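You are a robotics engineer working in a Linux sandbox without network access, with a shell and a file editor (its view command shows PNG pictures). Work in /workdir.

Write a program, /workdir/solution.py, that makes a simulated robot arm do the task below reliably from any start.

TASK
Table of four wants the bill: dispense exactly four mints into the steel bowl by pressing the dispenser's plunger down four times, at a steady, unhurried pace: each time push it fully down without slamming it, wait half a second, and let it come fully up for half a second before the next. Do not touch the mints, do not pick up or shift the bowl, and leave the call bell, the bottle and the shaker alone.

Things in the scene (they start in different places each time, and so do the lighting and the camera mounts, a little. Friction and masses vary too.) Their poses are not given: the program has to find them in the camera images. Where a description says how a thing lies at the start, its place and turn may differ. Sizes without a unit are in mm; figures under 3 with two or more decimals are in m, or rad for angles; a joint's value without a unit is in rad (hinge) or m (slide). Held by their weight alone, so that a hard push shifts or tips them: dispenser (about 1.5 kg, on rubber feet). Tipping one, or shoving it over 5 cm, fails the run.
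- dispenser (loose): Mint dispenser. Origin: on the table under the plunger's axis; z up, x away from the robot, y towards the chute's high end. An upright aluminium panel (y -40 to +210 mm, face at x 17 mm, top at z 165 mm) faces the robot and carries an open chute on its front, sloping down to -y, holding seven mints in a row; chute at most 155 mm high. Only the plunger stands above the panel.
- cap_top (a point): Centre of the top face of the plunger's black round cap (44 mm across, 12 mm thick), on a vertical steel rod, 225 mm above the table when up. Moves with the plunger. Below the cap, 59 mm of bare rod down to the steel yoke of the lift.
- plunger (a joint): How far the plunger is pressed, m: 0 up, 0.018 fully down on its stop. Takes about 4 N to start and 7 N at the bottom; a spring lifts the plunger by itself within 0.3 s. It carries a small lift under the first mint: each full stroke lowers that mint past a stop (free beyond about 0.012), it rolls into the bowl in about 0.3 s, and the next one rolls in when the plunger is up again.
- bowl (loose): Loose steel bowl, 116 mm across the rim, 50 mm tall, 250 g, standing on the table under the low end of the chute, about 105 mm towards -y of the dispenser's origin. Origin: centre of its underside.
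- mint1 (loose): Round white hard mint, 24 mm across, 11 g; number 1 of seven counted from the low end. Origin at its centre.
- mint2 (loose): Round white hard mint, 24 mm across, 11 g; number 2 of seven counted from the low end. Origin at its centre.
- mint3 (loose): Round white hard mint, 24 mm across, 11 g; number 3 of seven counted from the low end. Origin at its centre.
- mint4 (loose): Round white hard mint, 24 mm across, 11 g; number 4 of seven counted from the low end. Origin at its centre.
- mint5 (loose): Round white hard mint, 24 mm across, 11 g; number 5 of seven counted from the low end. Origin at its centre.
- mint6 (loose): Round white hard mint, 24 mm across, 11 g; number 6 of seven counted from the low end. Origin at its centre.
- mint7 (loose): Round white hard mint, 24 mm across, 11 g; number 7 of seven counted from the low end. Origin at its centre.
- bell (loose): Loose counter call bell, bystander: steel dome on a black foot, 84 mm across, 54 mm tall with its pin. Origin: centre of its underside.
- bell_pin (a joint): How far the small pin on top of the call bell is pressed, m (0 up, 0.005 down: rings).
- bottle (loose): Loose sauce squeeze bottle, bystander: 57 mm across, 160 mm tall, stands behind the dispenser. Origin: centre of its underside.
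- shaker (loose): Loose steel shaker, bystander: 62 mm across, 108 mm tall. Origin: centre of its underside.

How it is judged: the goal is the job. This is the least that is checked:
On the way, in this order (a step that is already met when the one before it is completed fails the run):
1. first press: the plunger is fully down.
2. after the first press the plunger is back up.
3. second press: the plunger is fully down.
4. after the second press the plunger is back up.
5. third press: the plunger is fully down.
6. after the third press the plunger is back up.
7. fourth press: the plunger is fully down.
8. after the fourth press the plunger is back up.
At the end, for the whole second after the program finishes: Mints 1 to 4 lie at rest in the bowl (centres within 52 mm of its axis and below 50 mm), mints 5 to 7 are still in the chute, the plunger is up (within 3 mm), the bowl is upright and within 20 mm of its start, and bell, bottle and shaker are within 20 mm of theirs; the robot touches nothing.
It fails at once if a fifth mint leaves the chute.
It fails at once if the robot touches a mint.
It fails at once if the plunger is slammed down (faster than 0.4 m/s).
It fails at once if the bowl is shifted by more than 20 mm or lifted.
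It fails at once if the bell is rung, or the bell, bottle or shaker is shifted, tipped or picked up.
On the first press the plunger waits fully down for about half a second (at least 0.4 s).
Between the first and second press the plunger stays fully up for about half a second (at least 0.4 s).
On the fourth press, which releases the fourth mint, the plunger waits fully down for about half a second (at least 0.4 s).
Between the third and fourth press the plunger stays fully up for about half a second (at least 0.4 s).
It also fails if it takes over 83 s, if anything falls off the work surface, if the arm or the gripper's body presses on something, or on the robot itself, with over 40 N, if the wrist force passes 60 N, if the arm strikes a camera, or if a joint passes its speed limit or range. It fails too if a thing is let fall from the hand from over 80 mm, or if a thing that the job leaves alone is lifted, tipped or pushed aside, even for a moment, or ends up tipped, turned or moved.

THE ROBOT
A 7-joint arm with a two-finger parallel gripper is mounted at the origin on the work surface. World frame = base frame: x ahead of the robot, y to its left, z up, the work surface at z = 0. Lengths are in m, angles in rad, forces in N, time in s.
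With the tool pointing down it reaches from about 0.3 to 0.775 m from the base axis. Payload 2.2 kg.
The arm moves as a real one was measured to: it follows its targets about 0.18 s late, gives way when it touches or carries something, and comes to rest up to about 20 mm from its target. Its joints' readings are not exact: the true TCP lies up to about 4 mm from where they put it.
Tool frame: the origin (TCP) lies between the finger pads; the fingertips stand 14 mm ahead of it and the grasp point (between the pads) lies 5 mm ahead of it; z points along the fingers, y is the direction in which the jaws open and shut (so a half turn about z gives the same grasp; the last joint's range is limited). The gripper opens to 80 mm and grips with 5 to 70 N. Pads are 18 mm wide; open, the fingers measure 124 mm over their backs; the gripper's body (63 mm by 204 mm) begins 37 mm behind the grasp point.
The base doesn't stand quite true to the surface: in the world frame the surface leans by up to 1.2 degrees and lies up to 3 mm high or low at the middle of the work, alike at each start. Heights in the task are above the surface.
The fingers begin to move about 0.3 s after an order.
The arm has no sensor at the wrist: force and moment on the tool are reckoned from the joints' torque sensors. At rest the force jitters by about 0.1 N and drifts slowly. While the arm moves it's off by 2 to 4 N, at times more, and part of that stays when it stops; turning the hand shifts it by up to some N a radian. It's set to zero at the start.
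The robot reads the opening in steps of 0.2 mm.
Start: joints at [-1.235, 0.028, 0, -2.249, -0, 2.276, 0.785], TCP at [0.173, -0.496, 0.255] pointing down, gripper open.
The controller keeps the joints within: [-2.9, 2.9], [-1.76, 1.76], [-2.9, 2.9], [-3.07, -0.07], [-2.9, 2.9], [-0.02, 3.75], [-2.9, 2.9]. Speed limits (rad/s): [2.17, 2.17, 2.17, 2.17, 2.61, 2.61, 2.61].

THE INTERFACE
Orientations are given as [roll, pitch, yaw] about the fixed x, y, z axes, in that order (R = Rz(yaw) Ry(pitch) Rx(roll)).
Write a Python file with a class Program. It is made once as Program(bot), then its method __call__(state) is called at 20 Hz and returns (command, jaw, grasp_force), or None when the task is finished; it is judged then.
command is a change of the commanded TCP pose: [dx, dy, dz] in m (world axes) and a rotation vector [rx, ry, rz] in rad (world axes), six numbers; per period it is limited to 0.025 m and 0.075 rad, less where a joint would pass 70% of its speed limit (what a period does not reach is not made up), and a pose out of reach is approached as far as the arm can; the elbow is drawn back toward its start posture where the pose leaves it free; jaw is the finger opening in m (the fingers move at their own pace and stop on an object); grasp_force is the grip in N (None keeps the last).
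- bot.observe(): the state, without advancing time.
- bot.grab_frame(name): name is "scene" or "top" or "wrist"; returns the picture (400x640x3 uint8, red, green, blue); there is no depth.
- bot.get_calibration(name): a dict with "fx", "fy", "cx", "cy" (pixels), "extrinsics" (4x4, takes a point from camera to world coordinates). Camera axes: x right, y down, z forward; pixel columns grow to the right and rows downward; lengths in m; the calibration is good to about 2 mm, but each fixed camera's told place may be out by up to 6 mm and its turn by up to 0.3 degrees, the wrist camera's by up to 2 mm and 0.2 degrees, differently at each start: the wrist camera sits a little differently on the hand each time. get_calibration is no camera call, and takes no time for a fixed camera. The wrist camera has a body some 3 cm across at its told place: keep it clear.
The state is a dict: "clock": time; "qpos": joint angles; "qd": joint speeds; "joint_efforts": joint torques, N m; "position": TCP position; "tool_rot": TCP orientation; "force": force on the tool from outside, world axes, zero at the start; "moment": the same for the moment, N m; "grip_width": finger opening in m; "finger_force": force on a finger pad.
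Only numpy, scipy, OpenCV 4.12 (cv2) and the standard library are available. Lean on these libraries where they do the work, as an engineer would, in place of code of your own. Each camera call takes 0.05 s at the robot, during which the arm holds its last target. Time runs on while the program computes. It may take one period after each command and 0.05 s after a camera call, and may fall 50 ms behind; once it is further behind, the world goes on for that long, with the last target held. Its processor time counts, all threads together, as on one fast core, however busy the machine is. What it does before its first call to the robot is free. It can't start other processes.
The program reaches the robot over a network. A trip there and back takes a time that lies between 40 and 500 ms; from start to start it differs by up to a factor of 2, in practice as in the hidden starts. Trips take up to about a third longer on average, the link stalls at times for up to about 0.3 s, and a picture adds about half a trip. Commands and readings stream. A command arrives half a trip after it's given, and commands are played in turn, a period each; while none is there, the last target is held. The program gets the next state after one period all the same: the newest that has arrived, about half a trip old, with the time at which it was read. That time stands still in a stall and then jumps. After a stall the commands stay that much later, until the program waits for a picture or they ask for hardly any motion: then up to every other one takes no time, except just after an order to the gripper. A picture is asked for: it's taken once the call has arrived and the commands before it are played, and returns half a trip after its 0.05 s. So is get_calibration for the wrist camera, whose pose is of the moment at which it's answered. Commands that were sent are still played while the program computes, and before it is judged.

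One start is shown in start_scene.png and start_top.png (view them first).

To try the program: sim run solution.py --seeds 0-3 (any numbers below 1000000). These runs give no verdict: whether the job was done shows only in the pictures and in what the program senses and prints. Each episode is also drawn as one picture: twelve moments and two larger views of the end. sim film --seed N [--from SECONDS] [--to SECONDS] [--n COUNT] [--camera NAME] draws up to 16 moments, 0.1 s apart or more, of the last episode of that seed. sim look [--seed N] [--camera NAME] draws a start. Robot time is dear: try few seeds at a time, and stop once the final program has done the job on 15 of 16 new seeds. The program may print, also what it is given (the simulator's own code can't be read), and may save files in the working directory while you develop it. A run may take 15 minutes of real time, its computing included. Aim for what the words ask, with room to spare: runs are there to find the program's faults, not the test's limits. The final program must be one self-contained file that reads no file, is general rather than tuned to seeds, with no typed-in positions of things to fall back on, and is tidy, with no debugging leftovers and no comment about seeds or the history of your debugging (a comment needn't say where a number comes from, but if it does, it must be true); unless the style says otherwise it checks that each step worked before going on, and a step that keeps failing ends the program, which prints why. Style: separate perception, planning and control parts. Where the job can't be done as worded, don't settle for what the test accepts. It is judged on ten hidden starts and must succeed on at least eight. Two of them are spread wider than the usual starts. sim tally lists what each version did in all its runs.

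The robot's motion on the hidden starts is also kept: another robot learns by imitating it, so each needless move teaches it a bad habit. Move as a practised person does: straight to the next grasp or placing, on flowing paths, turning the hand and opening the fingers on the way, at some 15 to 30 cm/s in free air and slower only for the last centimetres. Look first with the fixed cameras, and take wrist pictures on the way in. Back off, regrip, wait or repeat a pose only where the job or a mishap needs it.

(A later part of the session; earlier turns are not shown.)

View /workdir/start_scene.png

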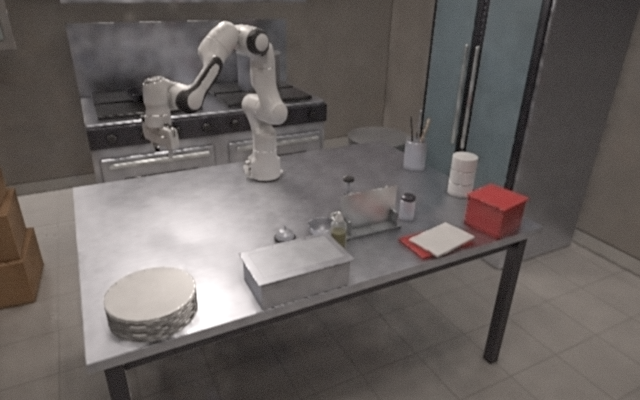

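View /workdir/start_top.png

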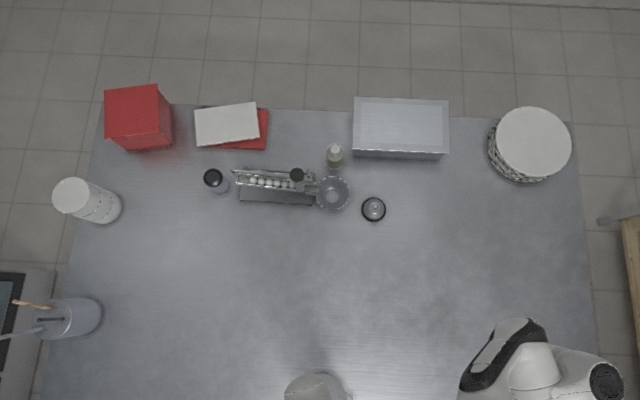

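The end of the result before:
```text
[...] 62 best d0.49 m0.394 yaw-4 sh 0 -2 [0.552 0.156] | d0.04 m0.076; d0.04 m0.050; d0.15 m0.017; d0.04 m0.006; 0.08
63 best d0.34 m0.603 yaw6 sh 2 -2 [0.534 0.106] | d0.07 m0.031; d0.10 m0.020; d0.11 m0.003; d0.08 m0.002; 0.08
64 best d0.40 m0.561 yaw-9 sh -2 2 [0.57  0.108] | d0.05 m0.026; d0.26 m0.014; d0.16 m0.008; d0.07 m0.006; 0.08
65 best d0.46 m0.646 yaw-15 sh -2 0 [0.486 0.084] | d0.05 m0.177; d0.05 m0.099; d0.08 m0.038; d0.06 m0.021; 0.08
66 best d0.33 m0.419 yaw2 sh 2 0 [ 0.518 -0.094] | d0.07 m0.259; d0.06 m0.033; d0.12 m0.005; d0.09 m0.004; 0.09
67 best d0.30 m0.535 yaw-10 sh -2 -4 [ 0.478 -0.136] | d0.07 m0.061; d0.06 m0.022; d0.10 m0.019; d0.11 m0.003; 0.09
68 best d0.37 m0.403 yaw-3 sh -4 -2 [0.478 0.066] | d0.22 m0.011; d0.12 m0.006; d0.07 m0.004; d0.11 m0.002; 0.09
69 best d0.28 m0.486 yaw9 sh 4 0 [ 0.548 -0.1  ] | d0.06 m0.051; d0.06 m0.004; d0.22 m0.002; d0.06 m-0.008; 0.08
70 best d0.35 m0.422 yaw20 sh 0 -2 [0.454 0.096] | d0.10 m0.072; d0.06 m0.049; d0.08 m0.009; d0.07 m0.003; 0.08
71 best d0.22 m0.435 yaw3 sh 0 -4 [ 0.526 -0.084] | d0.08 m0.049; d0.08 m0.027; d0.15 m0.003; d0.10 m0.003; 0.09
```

```bash
cd /workdir; (sed '/^if __name__/,$d' dev/top.py; cat <<'E'
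import pickle,time
def mj(u): return u**3*(10-15*u+6*u*u)
class Program:
    def __init__(s,bot):
        s.bot=bot; s.log=[]; s.pics=[]; s.g=s.run(); s.st=bot.observe(); s.tag=''
    def pic(s,n):
        t0=s.bot.observe()['clock'];im=s.bot.grab_frame(n);st=s.bot.observe();c=s.bot.get_calibration(n)
        s.pics.append((n,im,c,st,t0,s.bot.observe())); return View(im,c)
    def move(s,p,T,lin=False):
        a=s.t.copy();n=int(T*20)
        for i in range(1,n+1):
            yield a+(p-a)*(i/n if lin else mj(i/n))
    def run(s):
        s.t=s.st['position'].copy()
        v=s.pic('top')
        r=[(d*mint_row(v,p)[0],p) for p,d in dark_discs(v,5)]
        cap=max(r,key=lambda a:a[0])[1].copy();cap[2]=.225;s.cap=cap
        s.tag='go';yield from s.move(cap+[0,0,.014+.07],3.5)
        s.tag='rest';yield from s.move(s.t,1.2)
        s.pic('wrist')
        yield s.t
        off=s.t-s.st['position'];off[2]=0
        s.tag='down';yield from s.move(cap+off+[0,0,.014+.02],1)
        s.tag='rest';yield from s.move(s.t,1)
        s.pic('wrist');yield s.t
        f0=s.st['force'][2];up=s.t.copy();s.tag='slow'
        while s.st['force'][2]-f0<16 and s.t[2]>.17: yield s.t-[0,0,.0007]
        s.tag='hold';yield from s.move(s.t,1)
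        s.pic('wrist');yield s.t
        dn=s.t.copy()
        s.tag='slowup';yield from s.move(up,3,True)
        s.tag='rest';yield from s.move(s.t,.6)
        for k in range(3):
            s.tag='press';yield from s.move(dn,[1.2,.9,.7][k])
            s.tag='hold';yield from s.move(s.t,.6)
            s.tag='lift';yield from s.move(up,[1.2,.9,.7][k])
            s.tag='rest';yield from s.move(s.t,.6)
        yield from s.move(up+[0,0,.04],.8)
        yield from s.move(s.t,.5)
        s.pic('wrist');s.pic('top')
    def __call__(s,st):
        s.st=st
        p=next(s.g,None)
        if p is None:
            pickle.dump((s.log,s.pics,s.cap),open('data/ex_%d.pkl'%(time.time()%1e6),'wb'));return None
        d=p-s.t;s.t=np.array(p);s.log.append((s.tag,s.t.copy(),st))
        return np.r_[d,0,0,0],0.,20
E
) > dev/explore.py; sim run dev/explore.py --seeds 0; ls data; python3 -c "import matplotlib; print(matplotlib.__version__)"
```

```text
seed 0: ran (35.49 s, 0.1 s of it while the program computed)
  peaks (forces smoothed over 0.04 s; joint_speed as a share of its limit): {'wrist_N': 34.27, 'joint_speed': 0.23}
seed 0 drawn, picture: /workdir/pics/film_3_0.png
1 run
ex_217284.pkl
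probe_217035896.pkl
probe_217036432.pkl
Traceback (most recent call last):
  File "<string>", line 1, in <module>
    import matplotlib; print(matplotlib.__version__)
    ^^^^^^^^^^^^^^^^^
ModuleNotFoundError: No module named 'matplotlib'
```

```bash
cd /workdir; python3 -c "
import pickle,numpy as np,cv2,glob
np.set_printoptions(precision=1,suppress=True,linewidth=200)
log,pics,cap=pickle.load(open(sorted(glob.glob('data/ex_*'))[-1],'rb'))
print(cap*1e3)
for i,(tag,t,s) in enumerate(log):
  if (i<70 and i%6==0) or (i>=70 and i%2==0 and i<440): print(i,tag,'%.2f'%s['clock'],(t-cap)*1e3,(s['position']-cap)*1e3,s['force'],np.degrees(s['tool_rot']) if i%10==0 else '')
for p in pics: print(p[0],p[4],p[3]['clock'],p[5]['clock'])
im=[p[1][...,::-1] for p in pics[1:5]]
cv2.imwrite('g0.png',cv2.resize(np.vstack([np.hstack(im[:2]),np.hstack(im[2:])]),None,fx=1.5,fy=1.5,interpolation=cv2.INTER_CUBIC))
"
```

View /workdir/g0.png

View /workdir/pics/film_3_0.png

```text
[ 574. -104.  225.]
0 go 0.00 [-401.5 -390.3   28.1] [-401.5 -390.3   28.1] [0. 0. 0.] [-180.     0.2  -70.8]
6 go 0.88 [-398.  -387.    28.6] [-401.5 -390.3   28.1] [ 0.1 -0.1  0.1] 
12 go 1.23 [-382.4 -371.8   30.8] [-401.5 -390.3   28.1] [ 0.1 -0.1  0.1] 
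18 go 1.53 [-350.3 -340.6   35.3] [-401.1 -390.    27.9] [-0.4 -0.4  0.3] 
24 go 1.77 [-302.6 -294.2   41.9] [-393.8 -385.5   26. ] [-0.7 -0.1 -1.1] 
30 go 2.05 [-243.4 -236.6   50.1] [-370.1 -368.3   25.4] [-0.5  0.5 -2.4] [180.    0.8 -69.8]
36 go 2.43 [-179.3 -174.3   59.1] [-314.1 -317.9   33.7] [-2.8 -0.3 -1.4] 
42 go 2.68 [-117.7 -114.4   67.6] [-265.8 -272.    40.1] [-1.5 -0.8 -1.7] 
48 go 3.00 [-65.5 -63.7  74.9] [-201.3 -203.3   48. ] [-0.8  0.1 -1.6] 
54 go 3.31 [-27.9 -27.1  80.1] [-144.3 -134.7   59.9] [-2.  -0.6 -1.4] 
60 go 3.57 [-7.  -6.8 83. ] [-98.3 -84.   70.4] [-3.2  0.6 -0.8] [-179.3   -0.9  -69.8]
66 go 3.93 [-0.3 -0.3 84. ] [-47.4 -35.3  75.2] [-2.8  0.3 -0.8] 
70 rest 4.10 [ 0.  0. 84.] [-33.8 -24.1  76.5] [-2.7  0.5 -0.9] [-179.    -0.1  -69.9]
72 rest 4.17 [ 0.  0. 84.] [-28.2 -18.8  77.4] [-2.1  1.  -0.8] 
74 rest 4.31 [ 0.  0. 84.] [-17.8  -7.9  78.8] [-0.5  0.2 -2.1] 
76 rest 4.41 [ 0.  0. 84.] [-12.4  -2.7  79.4] [-2.3  0.1 -2.9] 
78 rest 4.53 [ 0.  0. 84.] [-8.   0.7 79.7] [-1.8 -0.4 -1.3] 
80 rest 4.60 [ 0.  0. 84.] [-6.5  1.5 79.7] [-1.9 -0.3 -1.3] [-179.     0.2  -69.8]
82 rest 4.70 [ 0.  0. 84.] [-5.3  1.6 79.7] [-2.5  0.  -1.2] 
84 rest 4.83 [ 0.  0. 84.] [-4.7  1.  79.6] [-2.5  0.1 -1.3] 
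86 rest 4.89 [ 0.  0. 84.] [-4.7  0.8 79.6] [-2.5  0.3 -1.4] 
88 rest 4.96 [ 0.  0. 84.] [-4.6  0.6 79.6] [-2.6  0.4 -1.6] 
90 rest 5.12 [ 0.  0. 84.] [-4.5  0.4 79.5] [-2.6  0.4 -1.5] [-179.2    0.   -69.9]
92 rest 5.21 [ 0.  0. 84.] [-4.4  0.3 79.5] [-2.7  0.3 -1.3] 
94 rest 5.27 [ 0.  0. 84.] [-4.4  0.3 79.4] [-2.6  0.2 -1.2] 
96 down 6.85 [ 0.   0.  83.6] [-4.2 -0.7 79.1] [-2.   0.7 -1.4] 
98 down 6.94 [ 0.2  0.  81.1] [-4.2 -0.7 79.1] [-2.1  0.8 -1.4] 
100 down 6.97 [ 0.7  0.1 75.8] [-4.2 -0.7 79.1] [-2.1  0.8 -1.4] [-179.5   -0.4  -70. ]
102 down 7.08 [ 1.3  0.2 68.1] [-4.2 -0.7 79.1] [-2.1  0.8 -1.4] 
104 down 7.25 [ 2.1  0.4 59. ] [-4.2 -0.7 79.1] [-2.1  0.8 -1.5] 
106 down 7.34 [ 2.9  0.5 49.9] [-4.2 -0.8 79.1] [-2.   0.6 -1.4] 
108 down 7.42 [ 3.5  0.6 42.2] [-4.2 -0.8 79. ] [-2.   0.6 -1.5] 
110 down 7.50 [ 3.9  0.7 36.9] [-4.2 -0.8 79. ] [-1.8  0.6 -1.4] [-179.5   -0.4  -70. ]
112 down 7.62 [ 4.2  0.7 34.4] [-4.2 -0.8 78. ] [-1.2  0.8 -1.1] 
114 down 7.72 [ 4.2  0.7 34. ] [-4.3 -0.6 75.5] [-0.6  1.  -1.2] 
116 rest 7.83 [ 4.2  0.7 34. ] [-4.5 -0.4 71.8] [-0.2  1.   0. ] 
118 rest 7.96 [ 4.2  0.7 34. ] [-3.5 -0.3 64.9] [-0.8  0.6  0.2] 
120 rest 8.05 [ 4.2  0.7 34. ] [-1.5 -0.4 57.7] [0.1 1.4 0.7] [179.6   0.3 -69.9]
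122 rest 8.11 [ 4.2  0.7 34. ] [-0.3 -0.4 52.4] [0.3 1.5 0.5] 
124 rest 8.23 [ 4.2  0.7 34. ] [ 1.6 -0.3 41.3] [-1.1  0.3  1. ] 
126 rest 8.33 [ 4.2  0.7 34. ] [ 2.5 -0.3 34.9] [-1.4 -0.1  1.9] 
128 rest 8.42 [ 4.2  0.7 34. ] [ 2.9 -0.4 32.1] [-1.9  0.1  1.5] 
130 rest 8.52 [ 4.2  0.7 34. ] [ 3.  -0.4 31.4] [-1.6  0.1  2. ] [179.4   0.6 -69.9]
132 rest 8.64 [ 4.2  0.7 34. ] [ 3.1 -0.5 31.4] [-1.7  0.2  1.7] 
134 rest 8.68 [ 4.2  0.7 34. ] [ 3.1 -0.5 31.3] [-1.7  0.2  1.9] 
136 slow 10.17 [ 4.2  0.7 33.3] [ 3.1 -1.1 31. ] [-1.8 -0.   1.9] 
138 slow 10.32 [ 4.2  0.7 31.9] [ 3.1 -1.1 31. ] [-1.7  0.   1.9] 
140 slow 10.43 [ 4.2  0.7 30.5] [ 3.1 -1.1 31. ] [-1.7 -0.1  1.8] [179.2   0.2 -69.9]
142 slow 10.53 [ 4.2  0.7 29.1] [ 3.1 -1.1 31. ] [-1.7  0.   1.8] 
144 slow 10.62 [ 4.2  0.7 27.7] [ 3.1 -1.1 31. ] [-1.7  0.   1.9] 
146 slow 10.72 [ 4.2  0.7 26.3] [ 3.1 -1.1 31. ] [-1.7 -0.   2. ] 
148 slow 10.82 [ 4.2  0.7 24.9] [ 3.1 -1.2 31. ] [-1.8 -0.   1.9] 
150 slow 10.94 [ 4.2  0.7 23.5] [ 3.2 -1.3 31. ] [-1.8  0.2  1.8] [179.2   0.1 -69.9]
152 slow 11.04 [ 4.2  0.7 22.1] [ 3.2 -1.3 30.7] [-1.7  0.1  1.7] 
154 slow 11.13 [ 4.2  0.7 20.7] [ 3.  -1.3 30.1] [-1.9 -0.2  1.5] 
156 slow 11.21 [ 4.2  0.7 19.3] [ 2.8 -1.3 29.3] [-1.9 -0.1  1.3] 
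158 slow 11.25 [ 4.2  0.7 17.9] [ 2.7 -1.3 28.7] [-2.1 -0.3  1.2] 
160 slow 11.35 [ 4.2  0.7 16.5] [ 2.6 -1.3 27.3] [-2.6 -0.1  0.9] [179.2  -0.  -69.9]
162 slow 11.51 [ 4.2  0.7 15.1] [ 2.6 -1.4 24.9] [-2.4 -0.   0.5] 
164 slow 11.64 [ 4.2  0.7 13.7] [ 2.6 -1.4 22.9] [-2.4  0.3  1. ] 
166 slow 11.73 [ 4.2  0.7 12.3] [ 2.7 -1.5 21.6] [-1.7  0.   0.8] 
168 slow 11.83 [ 4.2  0.7 10.9] [ 2.7 -1.5 20.2] [-1.5  0.1  0.5] 
170 slow 11.92 [4.2 0.7 9.5] [ 2.7 -1.5 19.1] [-0.8  0.3  0.5] [179.2  -0.1 -69.9]
172 slow 12.00 [4.2 0.7 8.1] [ 2.7 -1.5 17.9] [-0.8  0.   0.3] 
174 slow 12.09 [4.2 0.7 6.7] [ 2.7 -1.5 16.7] [-0.8  0.   0.3] 
176 slow 12.20 [4.2 0.7 5.3] [ 2.7 -1.6 15.2] [-0.8  0.2  0.1] 
178 slow 12.30 [4.2 0.7 3.9] [ 2.6 -1.6 13.9] [-1.3  0.6  0.1] 
180 slow 12.35 [4.2 0.7 2.5] [ 2.7 -1.6 13.4] [-1.3  0.8  0.6] [179.1  -0.1 -69.9]
182 slow 12.45 [4.2 0.7 1.1] [ 2.7 -1.6 12.2] [-1.4  0.7  0.3] 
184 slow 12.61 [ 4.2  0.7 -0.3] [ 2.7 -1.7 10.4] [-1.8  1.2  2.7] 
186 slow 12.74 [ 4.2  0.7 -1.7] [ 2.7 -1.7 10.3] [-1.9  1.2  3.1] 
188 slow 12.82 [ 4.2  0.7 -3.1] [ 2.7 -1.7 10.2] [-1.7  1.3  3. ] 
190 slow 12.92 [ 4.2  0.7 -4.5] [ 2.7 -1.6  9.8] [-1.5  0.9  3.2] [179.2  -0.3 -69.9]
192 slow 13.03 [ 4.2  0.7 -5.9] [ 2.7 -1.6  9.1] [-1.1  0.8  3.5] 
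194 slow 13.13 [ 4.2  0.7 -7.3] [ 2.7 -1.6  8.3] [-1.1  0.9  3.8] 
196 slow 13.23 [ 4.2  0.7 -8.7] [ 2.7 -1.5  7.2] [-1.1  0.7  3.9] 
198 slow 13.32 [  4.2   0.7 -10.1] [ 2.7 -1.5  6.3] [-1.7  0.2  4.1] 
200 slow 13.43 [  4.2   0.7 -11.5] [ 2.7 -1.5  5. ] [-2.5  0.7  4.4] [179.4  -0.4 -69.9]
202 slow 13.53 [  4.2   0.7 -12.9] [ 2.7 -1.5  4. ] [-3.   1.1  5.2] 
204 slow 13.63 [  4.2   0.7 -14.3] [ 2.7 -1.4  3.4] [-2.7  0.4  5. ] 
206 slow 13.73 [  4.2   0.7 -15.7] [ 2.7 -1.4  2.5] [-2.3  0.6  5. ] 
208 slow 13.83 [  4.2   0.7 -17.1] [ 2.7 -1.4  1.5] [-2.5  0.6  5.3] 
210 slow 13.91 [  4.2   0.7 -18.5] [ 2.8 -1.4  0.6] [-2.8  1.1  5.8] [179.4  -0.4 -69.9]
212 slow 14.01 [  4.2   0.7 -19.9] [ 2.8 -1.3 -0.5] [-3.   1.3  5.9] 
214 slow 14.10 [  4.2   0.7 -21.3] [ 2.8 -1.3 -1.6] [-3.2  1.4  6.1] 
216 slow 14.20 [  4.2   0.7 -22.7] [ 2.9 -1.3 -2.6] [-3.4  1.4  6.3] 
218 slow 14.32 [  4.2   0.7 -24.1] [ 2.9 -1.3 -3.9] [-3.5  1.4  6.5] 
220 slow 14.44 [  4.2   0.7 -25.5] [ 2.9 -1.2 -5.2] [-3.4  1.   6.8] [179.5  -0.5 -70. ]
222 slow 14.53 [  4.2   0.7 -26.9] [ 2.9 -1.2 -6. ] [-3.5  0.9  7.1] 
224 slow 14.61 [  4.2   0.7 -28.3] [ 2.9 -1.2 -6.7] [-3.5  0.7  7. ] 
226 slow 14.68 [  4.2   0.7 -29.7] [ 2.9 -1.2 -7.3] [-3.5  1.   6.7] 
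228 slow 14.77 [  4.2   0.7 -31.1] [ 3.  -1.2 -7.8] [-5.   1.3  8.5] 
230 slow 14.93 [  4.2   0.7 -32.5] [ 3.  -1.2 -7.8] [-5.1  1.1  9.8] [179.6  -0.5 -70. ]
232 slow 15.00 [  4.2   0.7 -33.9] [ 3.  -1.2 -7.9] [-5.6  1.2 10.6] 
234 slow 15.10 [  4.2   0.7 -35.3] [ 3.  -1.2 -7.9] [-6.1  1.3 11.8] 
236 slow 15.21 [  4.2   0.7 -36.7] [ 3.1 -1.2 -8. ] [-6.8  1.3 13. ] 
238 slow 15.31 [  4.2   0.7 -38.1] [ 3.1 -1.2 -8. ] [-7.3  1.3 14.1] 
240 slow 15.43 [  4.2   0.7 -39.5] [ 3.1 -1.2 -8.1] [-7.9  1.4 15.2] [179.7  -0.5 -70. ]
242 slow 15.53 [  4.2   0.7 -40.9] [ 3.1 -1.2 -8.1] [-8.6  1.4 16.2] 
244 slow 15.62 [  4.2   0.7 -42.3] [ 3.1 -1.2 -8.1] [-8.9  1.5 17.3] 
246 hold 15.74 [  4.2   0.7 -42.3] [ 3.2 -1.3 -8.2] [-9.4  1.7 18.5] 
248 hold 15.84 [  4.2   0.7 -42.3] [ 3.2 -1.3 -8.2] [-10.1   1.8  19.5] 
250 hold 15.94 [  4.2   0.7 -42.3] [ 3.2 -1.3 -8.3] [-10.6   2.1  20.5] [179.7  -0.6 -70.1]
252 hold 15.99 [  4.2   0.7 -42.3] [ 3.2 -1.3 -8.3] [-10.9   2.1  21. ] 
254 hold 16.09 [  4.2   0.7 -42.3] [ 3.2 -1.3 -8.3] [-11.1   2.2  21.7] 
256 hold 16.22 [  4.2   0.7 -42.3] [ 3.2 -1.3 -8.4] [-11.4   2.2  22.7] 
258 hold 16.32 [  4.2   0.7 -42.3] [ 3.2 -1.3 -8.4] [-11.8   2.3  23.4] 
260 hold 16.40 [  4.2   0.7 -42.3] [ 3.2 -1.3 -8.4] [-11.8   2.2  23.3] [179.9  -0.7 -70.1]
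262 hold 16.53 [  4.2   0.7 -42.3] [ 3.2 -1.3 -8.4] [-11.7   2.2  23.3] 
264 hold 16.63 [  4.2   0.7 -42.3] [ 3.2 -1.3 -8.4] [-11.6   2.2  23.3] 
266 slowup 17.97 [  4.2   0.7 -41. ] [ 3.2 -1.3 -8.4] [-11.6   2.1  23.2] 
268 slowup 18.16 [  4.2   0.7 -38.5] [ 3.2 -1.3 -8.4] [-11.6   2.2  23.3] 
270 slowup 18.23 [  4.2   0.7 -35.9] [ 3.2 -1.3 -8.4] [-11.6   2.1  23.2] [179.9  -0.7 -70.1]
272 slowup 18.33 [  4.2   0.7 -33.4] [ 3.2 -1.3 -8.4] [-11.6   2.1  23.2] 
274 slowup 18.38 [  4.2   0.7 -30.9] [ 3.2 -1.3 -8.4] [-11.6   2.2  23.2] 
276 slowup 18.53 [  4.2   0.7 -28.3] [ 3.2 -1.3 -8.4] [-11.6   2.2  23.2] 
278 slowup 18.63 [  4.2   0.7 -25.8] [ 3.2 -1.3 -8.4] [-11.3   2.1  22.1] 
280 slowup 18.73 [  4.2   0.7 -23.2] [ 3.2 -1.3 -8.3] [-11.2   2.2  21.2] [179.9  -0.7 -70.1]
282 slowup 18.87 [  4.2   0.7 -20.7] [ 3.2 -1.2 -8.3] [-10.9   2.   19.9] 
284 slowup 18.97 [  4.2   0.7 -18.1] [ 3.2 -1.2 -8.2] [-10.7   2.   18.9] 
286 slowup 19.07 [  4.2   0.7 -15.6] [ 3.2 -1.2 -8.2] [-10.5   1.8  17.6] 
288 slowup 19.17 [  4.2   0.7 -13.1] [ 3.2 -1.2 -8.1] [-10.1   1.9  16.3] 
290 slowup 19.26 [  4.2   0.7 -10.5] [ 3.2 -1.2 -8.1] [-10.    1.9  15.2] [179.9  -0.7 -70.1]
292 slowup 19.32 [ 4.2  0.7 -8. ] [ 3.2 -1.2 -8. ] [-9.9  1.9 14.4] 
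294 slowup 19.47 [ 4.2  0.7 -5.4] [ 3.3 -1.2 -8. ] [-9.6  1.8 12.5] 
296 slowup 19.57 [ 4.2  0.7 -2.9] [ 3.3 -1.2 -7.9] [-9.1  1.8 11.3] 
298 slowup 19.66 [ 4.2  0.7 -0.3] [ 3.2 -1.2 -7.9] [-8.6  1.9 10.2] 
300 slowup 19.75 [4.2 0.7 2.2] [ 3.2 -1.2 -7.8] [-7.8  1.7  8.9] [179.9  -0.7 -70.1]
302 slowup 19.85 [4.2 0.7 4.8] [ 3.1 -1.2 -7.8] [-7.   1.5  7.6] 
304 slowup 19.89 [4.2 0.7 7.3] [ 3.1 -1.1 -7.7] [-6.6  1.5  7. ] 
306 slowup 19.99 [4.2 0.7 9.8] [ 3.1 -1.1 -7.7] [-5.8  1.3  5.7] 
308 slowup 20.16 [ 4.2  0.7 12.4] [ 3.  -1.1 -6.8] [-4.9  1.4  4.5] 
310 slowup 20.27 [ 4.2  0.7 14.9] [ 2.9 -1.1 -5. ] [-4.4  1.   3. ] [180.   -0.8 -70.1]
312 slowup 20.37 [ 4.2  0.7 17.5] [ 2.8 -1.2 -2.8] [-4.1  0.1  2.6] 
314 slowup 20.38 [ 4.2  0.7 20. ] [ 2.8 -1.2 -2.4] [-3.8  0.1  2.3] 
316 slowup 20.48 [ 4.2  0.7 22.6] [ 2.7 -1.2 -0.3] [-2.2  0.2  1.5] 
318 slowup 20.65 [ 4.2  0.7 25.1] [ 2.7 -1.3  3. ] [-1.5  0.3  0.5] 
320 slowup 20.75 [ 4.2  0.7 27.6] [ 2.6 -1.3  4.9] [-1.7  0.6  0.7] [-179.9   -0.9  -70.2]
322 slowup 20.84 [ 4.2  0.7 30.2] [ 2.6 -1.4  6.6] [-1.8  0.3  0.5] 
324 slowup 20.89 [ 4.2  0.7 32.7] [ 2.6 -1.4  7.5] [-2.1  0.4  0.1] 
326 rest 20.99 [ 4.2  0.7 34. ] [ 2.6 -1.4  9.3] [-2.1  0.5 -0.2] 
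328 rest 21.12 [ 4.2  0.7 34. ] [ 3.  -1.6 11.2] [-0.9  0.4 -2.3] 
330 rest 21.23 [ 4.2  0.7 34. ] [ 3.5 -1.7 12.2] [-1.   0.4 -1.8] [-180.    -0.9  -70.2]
332 rest 21.35 [ 4.2  0.7 34. ] [ 4.  -1.9 13.8] [-1.4  0.8 -1.5] 
334 rest 21.45 [ 4.2  0.7 34. ] [ 4.3 -1.9 16. ] [-1.2  1.6 -2. ] 
336 rest 21.55 [ 4.2  0.7 34. ] [ 4.5 -2.  18.6] [-0.7  1.6 -2.5] 
338 press 21.63 [ 4.2  0.7 33.9] [ 4.6 -2.  21. ] [-0.6  1.1 -3.3] 
340 press 21.70 [ 4.2  0.7 32.8] [ 4.6 -2.  22.7] [-0.6  1.3 -3. ] [180.   -0.9 -70.2]
342 press 21.86 [ 4.2  0.7 29.1] [ 4.5 -2.  24.8] [-0.2  1.7 -2.7] 
344 press 21.96 [ 4.2  0.7 22.4] [ 4.5 -1.9 24.9] [-0.2  1.9 -2.7] 
346 press 22.06 [ 4.2  0.7 13. ] [ 4.4 -1.9 24.9] [-0.2  1.9 -2.6] 
348 press 22.15 [4.2 0.7 1.8] [ 4.4 -2.  24.9] [-0.3  1.9 -2.7] 
350 press 22.15 [  4.2   0.7 -10.1] [ 4.4 -2.  24.9] [-0.3  1.9 -2.7] [-180.    -0.9  -70.2]
352 press 22.29 [  4.2   0.7 -21.3] [ 4.4 -2.  24.9] [-0.2  1.9 -2.7] 
354 press 22.39 [  4.2   0.7 -30.7] [ 4.4 -2.  24.9] [-0.2  1.9 -2.7] 
356 press 22.55 [  4.2   0.7 -37.4] [ 4.4 -2.  24.8] [-0.2  1.9 -2.7] 
358 press 22.64 [  4.2   0.7 -41.1] [ 4.4 -2.  24.7] [-0.3  1.8 -2.5] 
360 press 22.75 [  4.2   0.7 -42.2] [ 4.1 -1.9 23.1] [ 0.4  1.9 -1.4] [179.9  -0.8 -70.2]
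362 hold 22.85 [  4.2   0.7 -42.3] [ 2.9 -1.6 17.9] [-0.2  2.4  0.8] 
364 hold 22.93 [  4.2   0.7 -42.3] [ 2.4 -1.5 11.3] [-0.3  1.7  0.8] 
366 hold 23.02 [  4.2   0.7 -42.3] [ 2.7 -1.3  1.6] [-2.3  0.1  6.4] 
368 hold 23.16 [  4.2   0.7 -42.3] [ 3.3 -1.2 -8.4] [-13.9   0.6  28.6] 
370 hold 23.24 [  4.2   0.7 -42.3] [ 3.  -1.2 -8.2] [-8.4  1.  16.8] [179.6  -0.5 -70.2]
372 hold 23.34 [  4.2   0.7 -42.3] [ 3.1 -1.2 -8.3] [-10.3   2.   21.6] 
374 lift 23.46 [  4.2   0.7 -42.2] [ 3.1 -1.2 -8.4] [-10.7   2.1  22.8] 
376 lift 23.55 [  4.2   0.7 -41.1] [ 3.1 -1.2 -8.4] [-10.6   2.1  22.9] 
378 lift 23.65 [  4.2   0.7 -37.4] [ 3.  -1.2 -8.4] [-10.6   1.9  22.8] 
380 lift 23.73 [  4.2   0.7 -30.7] [ 3.1 -1.2 -8.4] [-10.6   1.9  22.8] [179.9  -0.7 -70.2]
382 lift 23.82 [  4.2   0.7 -21.3] [ 3.  -1.2 -8.4] [-10.6   2.   22.8] 
384 lift 23.89 [  4.2   0.7 -10.1] [ 3.  -1.2 -8.4] [-10.6   1.9  22.7] 
386 lift 23.99 [4.2 0.7 1.8] [ 3.  -1.2 -8.4] [-10.6   1.9  22.8] 
388 lift 24.06 [ 4.2  0.7 13. ] [ 3.  -1.2 -8.4] [-10.6   1.9  22.7] 
390 lift 24.06 [ 4.2  0.7 22.4] [ 3.  -1.2 -8.4] [-10.6   1.9  22.7] [179.9  -0.7 -70.2]
392 lift 24.32 [ 4.2  0.7 29.1] [ 3.1 -1.2 -8.2] [-9.7  1.7 18.7] 
394 lift 24.42 [ 4.2  0.7 32.8] [ 3.1 -1.2 -8.1] [-8.9  1.5 14.8] 
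396 lift 24.50 [ 4.2  0.7 33.9] [ 3.1 -1.2 -8.1] [-9.   1.4 14.9] 
398 rest 24.67 [ 4.2  0.7 34. ] [ 3.1 -1.2 -7.9] [-8.2  1.4 10.6] 
400 rest 24.77 [ 4.2  0.7 34. ] [ 2.9 -1.1 -7.6] [-5.2  0.7  5. ] [179.9  -0.7 -70.2]
402 rest 24.78 [ 4.2  0.7 34. ] [ 2.9 -1.1 -7.6] [-4.8  0.9  4.7] 
404 rest 24.85 [ 4.2  0.7 34. ] [ 2.8 -1.1 -6.4] [-3.8  0.3  3.4] 
406 rest 25.07 [ 4.2  0.7 34. ] [ 2.5 -1.4  9.3] [-2.4 -0.1 -1.1] 
408 rest 25.12 [ 4.2  0.7 34. ] [ 2.7 -1.5 14.3] [-0.7  0.  -2.7] 
410 press 25.23 [ 4.2  0.7 33.9] [ 3.5 -1.7 20.7] [-1.5  0.4 -3.1] [-180.    -0.8  -70.3]
412 press 25.34 [ 4.2  0.7 31.3] [ 4.  -1.8 24.7] [-1.5  0.7 -2.9] 
414 press 25.46 [ 4.2  0.7 23.7] [ 4.2 -1.8 25.6] [-1.1  0.4 -3. ] 
416 press 25.56 [ 4.2  0.7 11.2] [ 4.1 -1.8 25.6] [-1.1  0.4 -2.8] 
418 press 25.66 [ 4.2  0.7 -4.2] [ 4.1 -1.7 25.6] [-0.9  0.4 -2.8] 
420 press 25.74 [  4.2   0.7 -19.5] [ 4.1 -1.7 25.6] [-0.9  0.4 -2.7] [-179.9   -0.9  -70.3]
422 press 25.78 [  4.2   0.7 -32. ] [ 4.1 -1.7 25.6] [-0.9  0.4 -2.6] 
424 press 25.78 [  4.2   0.7 -39.6] [ 4.1 -1.7 25.6] [-0.9  0.4 -2.6] 
426 press 25.99 [  4.2   0.7 -42.2] [ 4.1 -1.7 25.6] [-1.   0.3 -2.6] 
428 hold 26.06 [  4.2   0.7 -42.3] [ 4.1 -1.7 25.5] [-0.9  0.3 -2.4] 
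430 hold 26.16 [  4.2   0.7 -42.3] [ 3.7 -1.7 23.9] [-0.5 -0.5 -1. ] [179.9  -0.8 -70.3]
432 hold 26.37 [  4.2   0.7 -42.3] [ 2.4 -1.4  9.5] [-2.4 -0.4  2.6] 
434 hold 26.43 [  4.2   0.7 -42.3] [ 2.5 -1.2  3.1] [-4.  -0.9  4.7] 
436 hold 26.52 [  4.2   0.7 -42.3] [ 2.6 -1.  -6.2] [-4.   0.2  6.6] 
438 hold 26.59 [  4.2   0.7 -42.3] [ 3.5 -1.4 -7.8] [-6.9  1.6  8.5] 
top 0.0 0.5 0.5
wrist 5.2667 6.1583 6.7333
wrist 8.7167 9.5833 10.1167
wrist 16.6833 17.4167 17.9167
wrist 32.1667 32.8583 33.2917
top 33.2917 33.9667 33.9667
```

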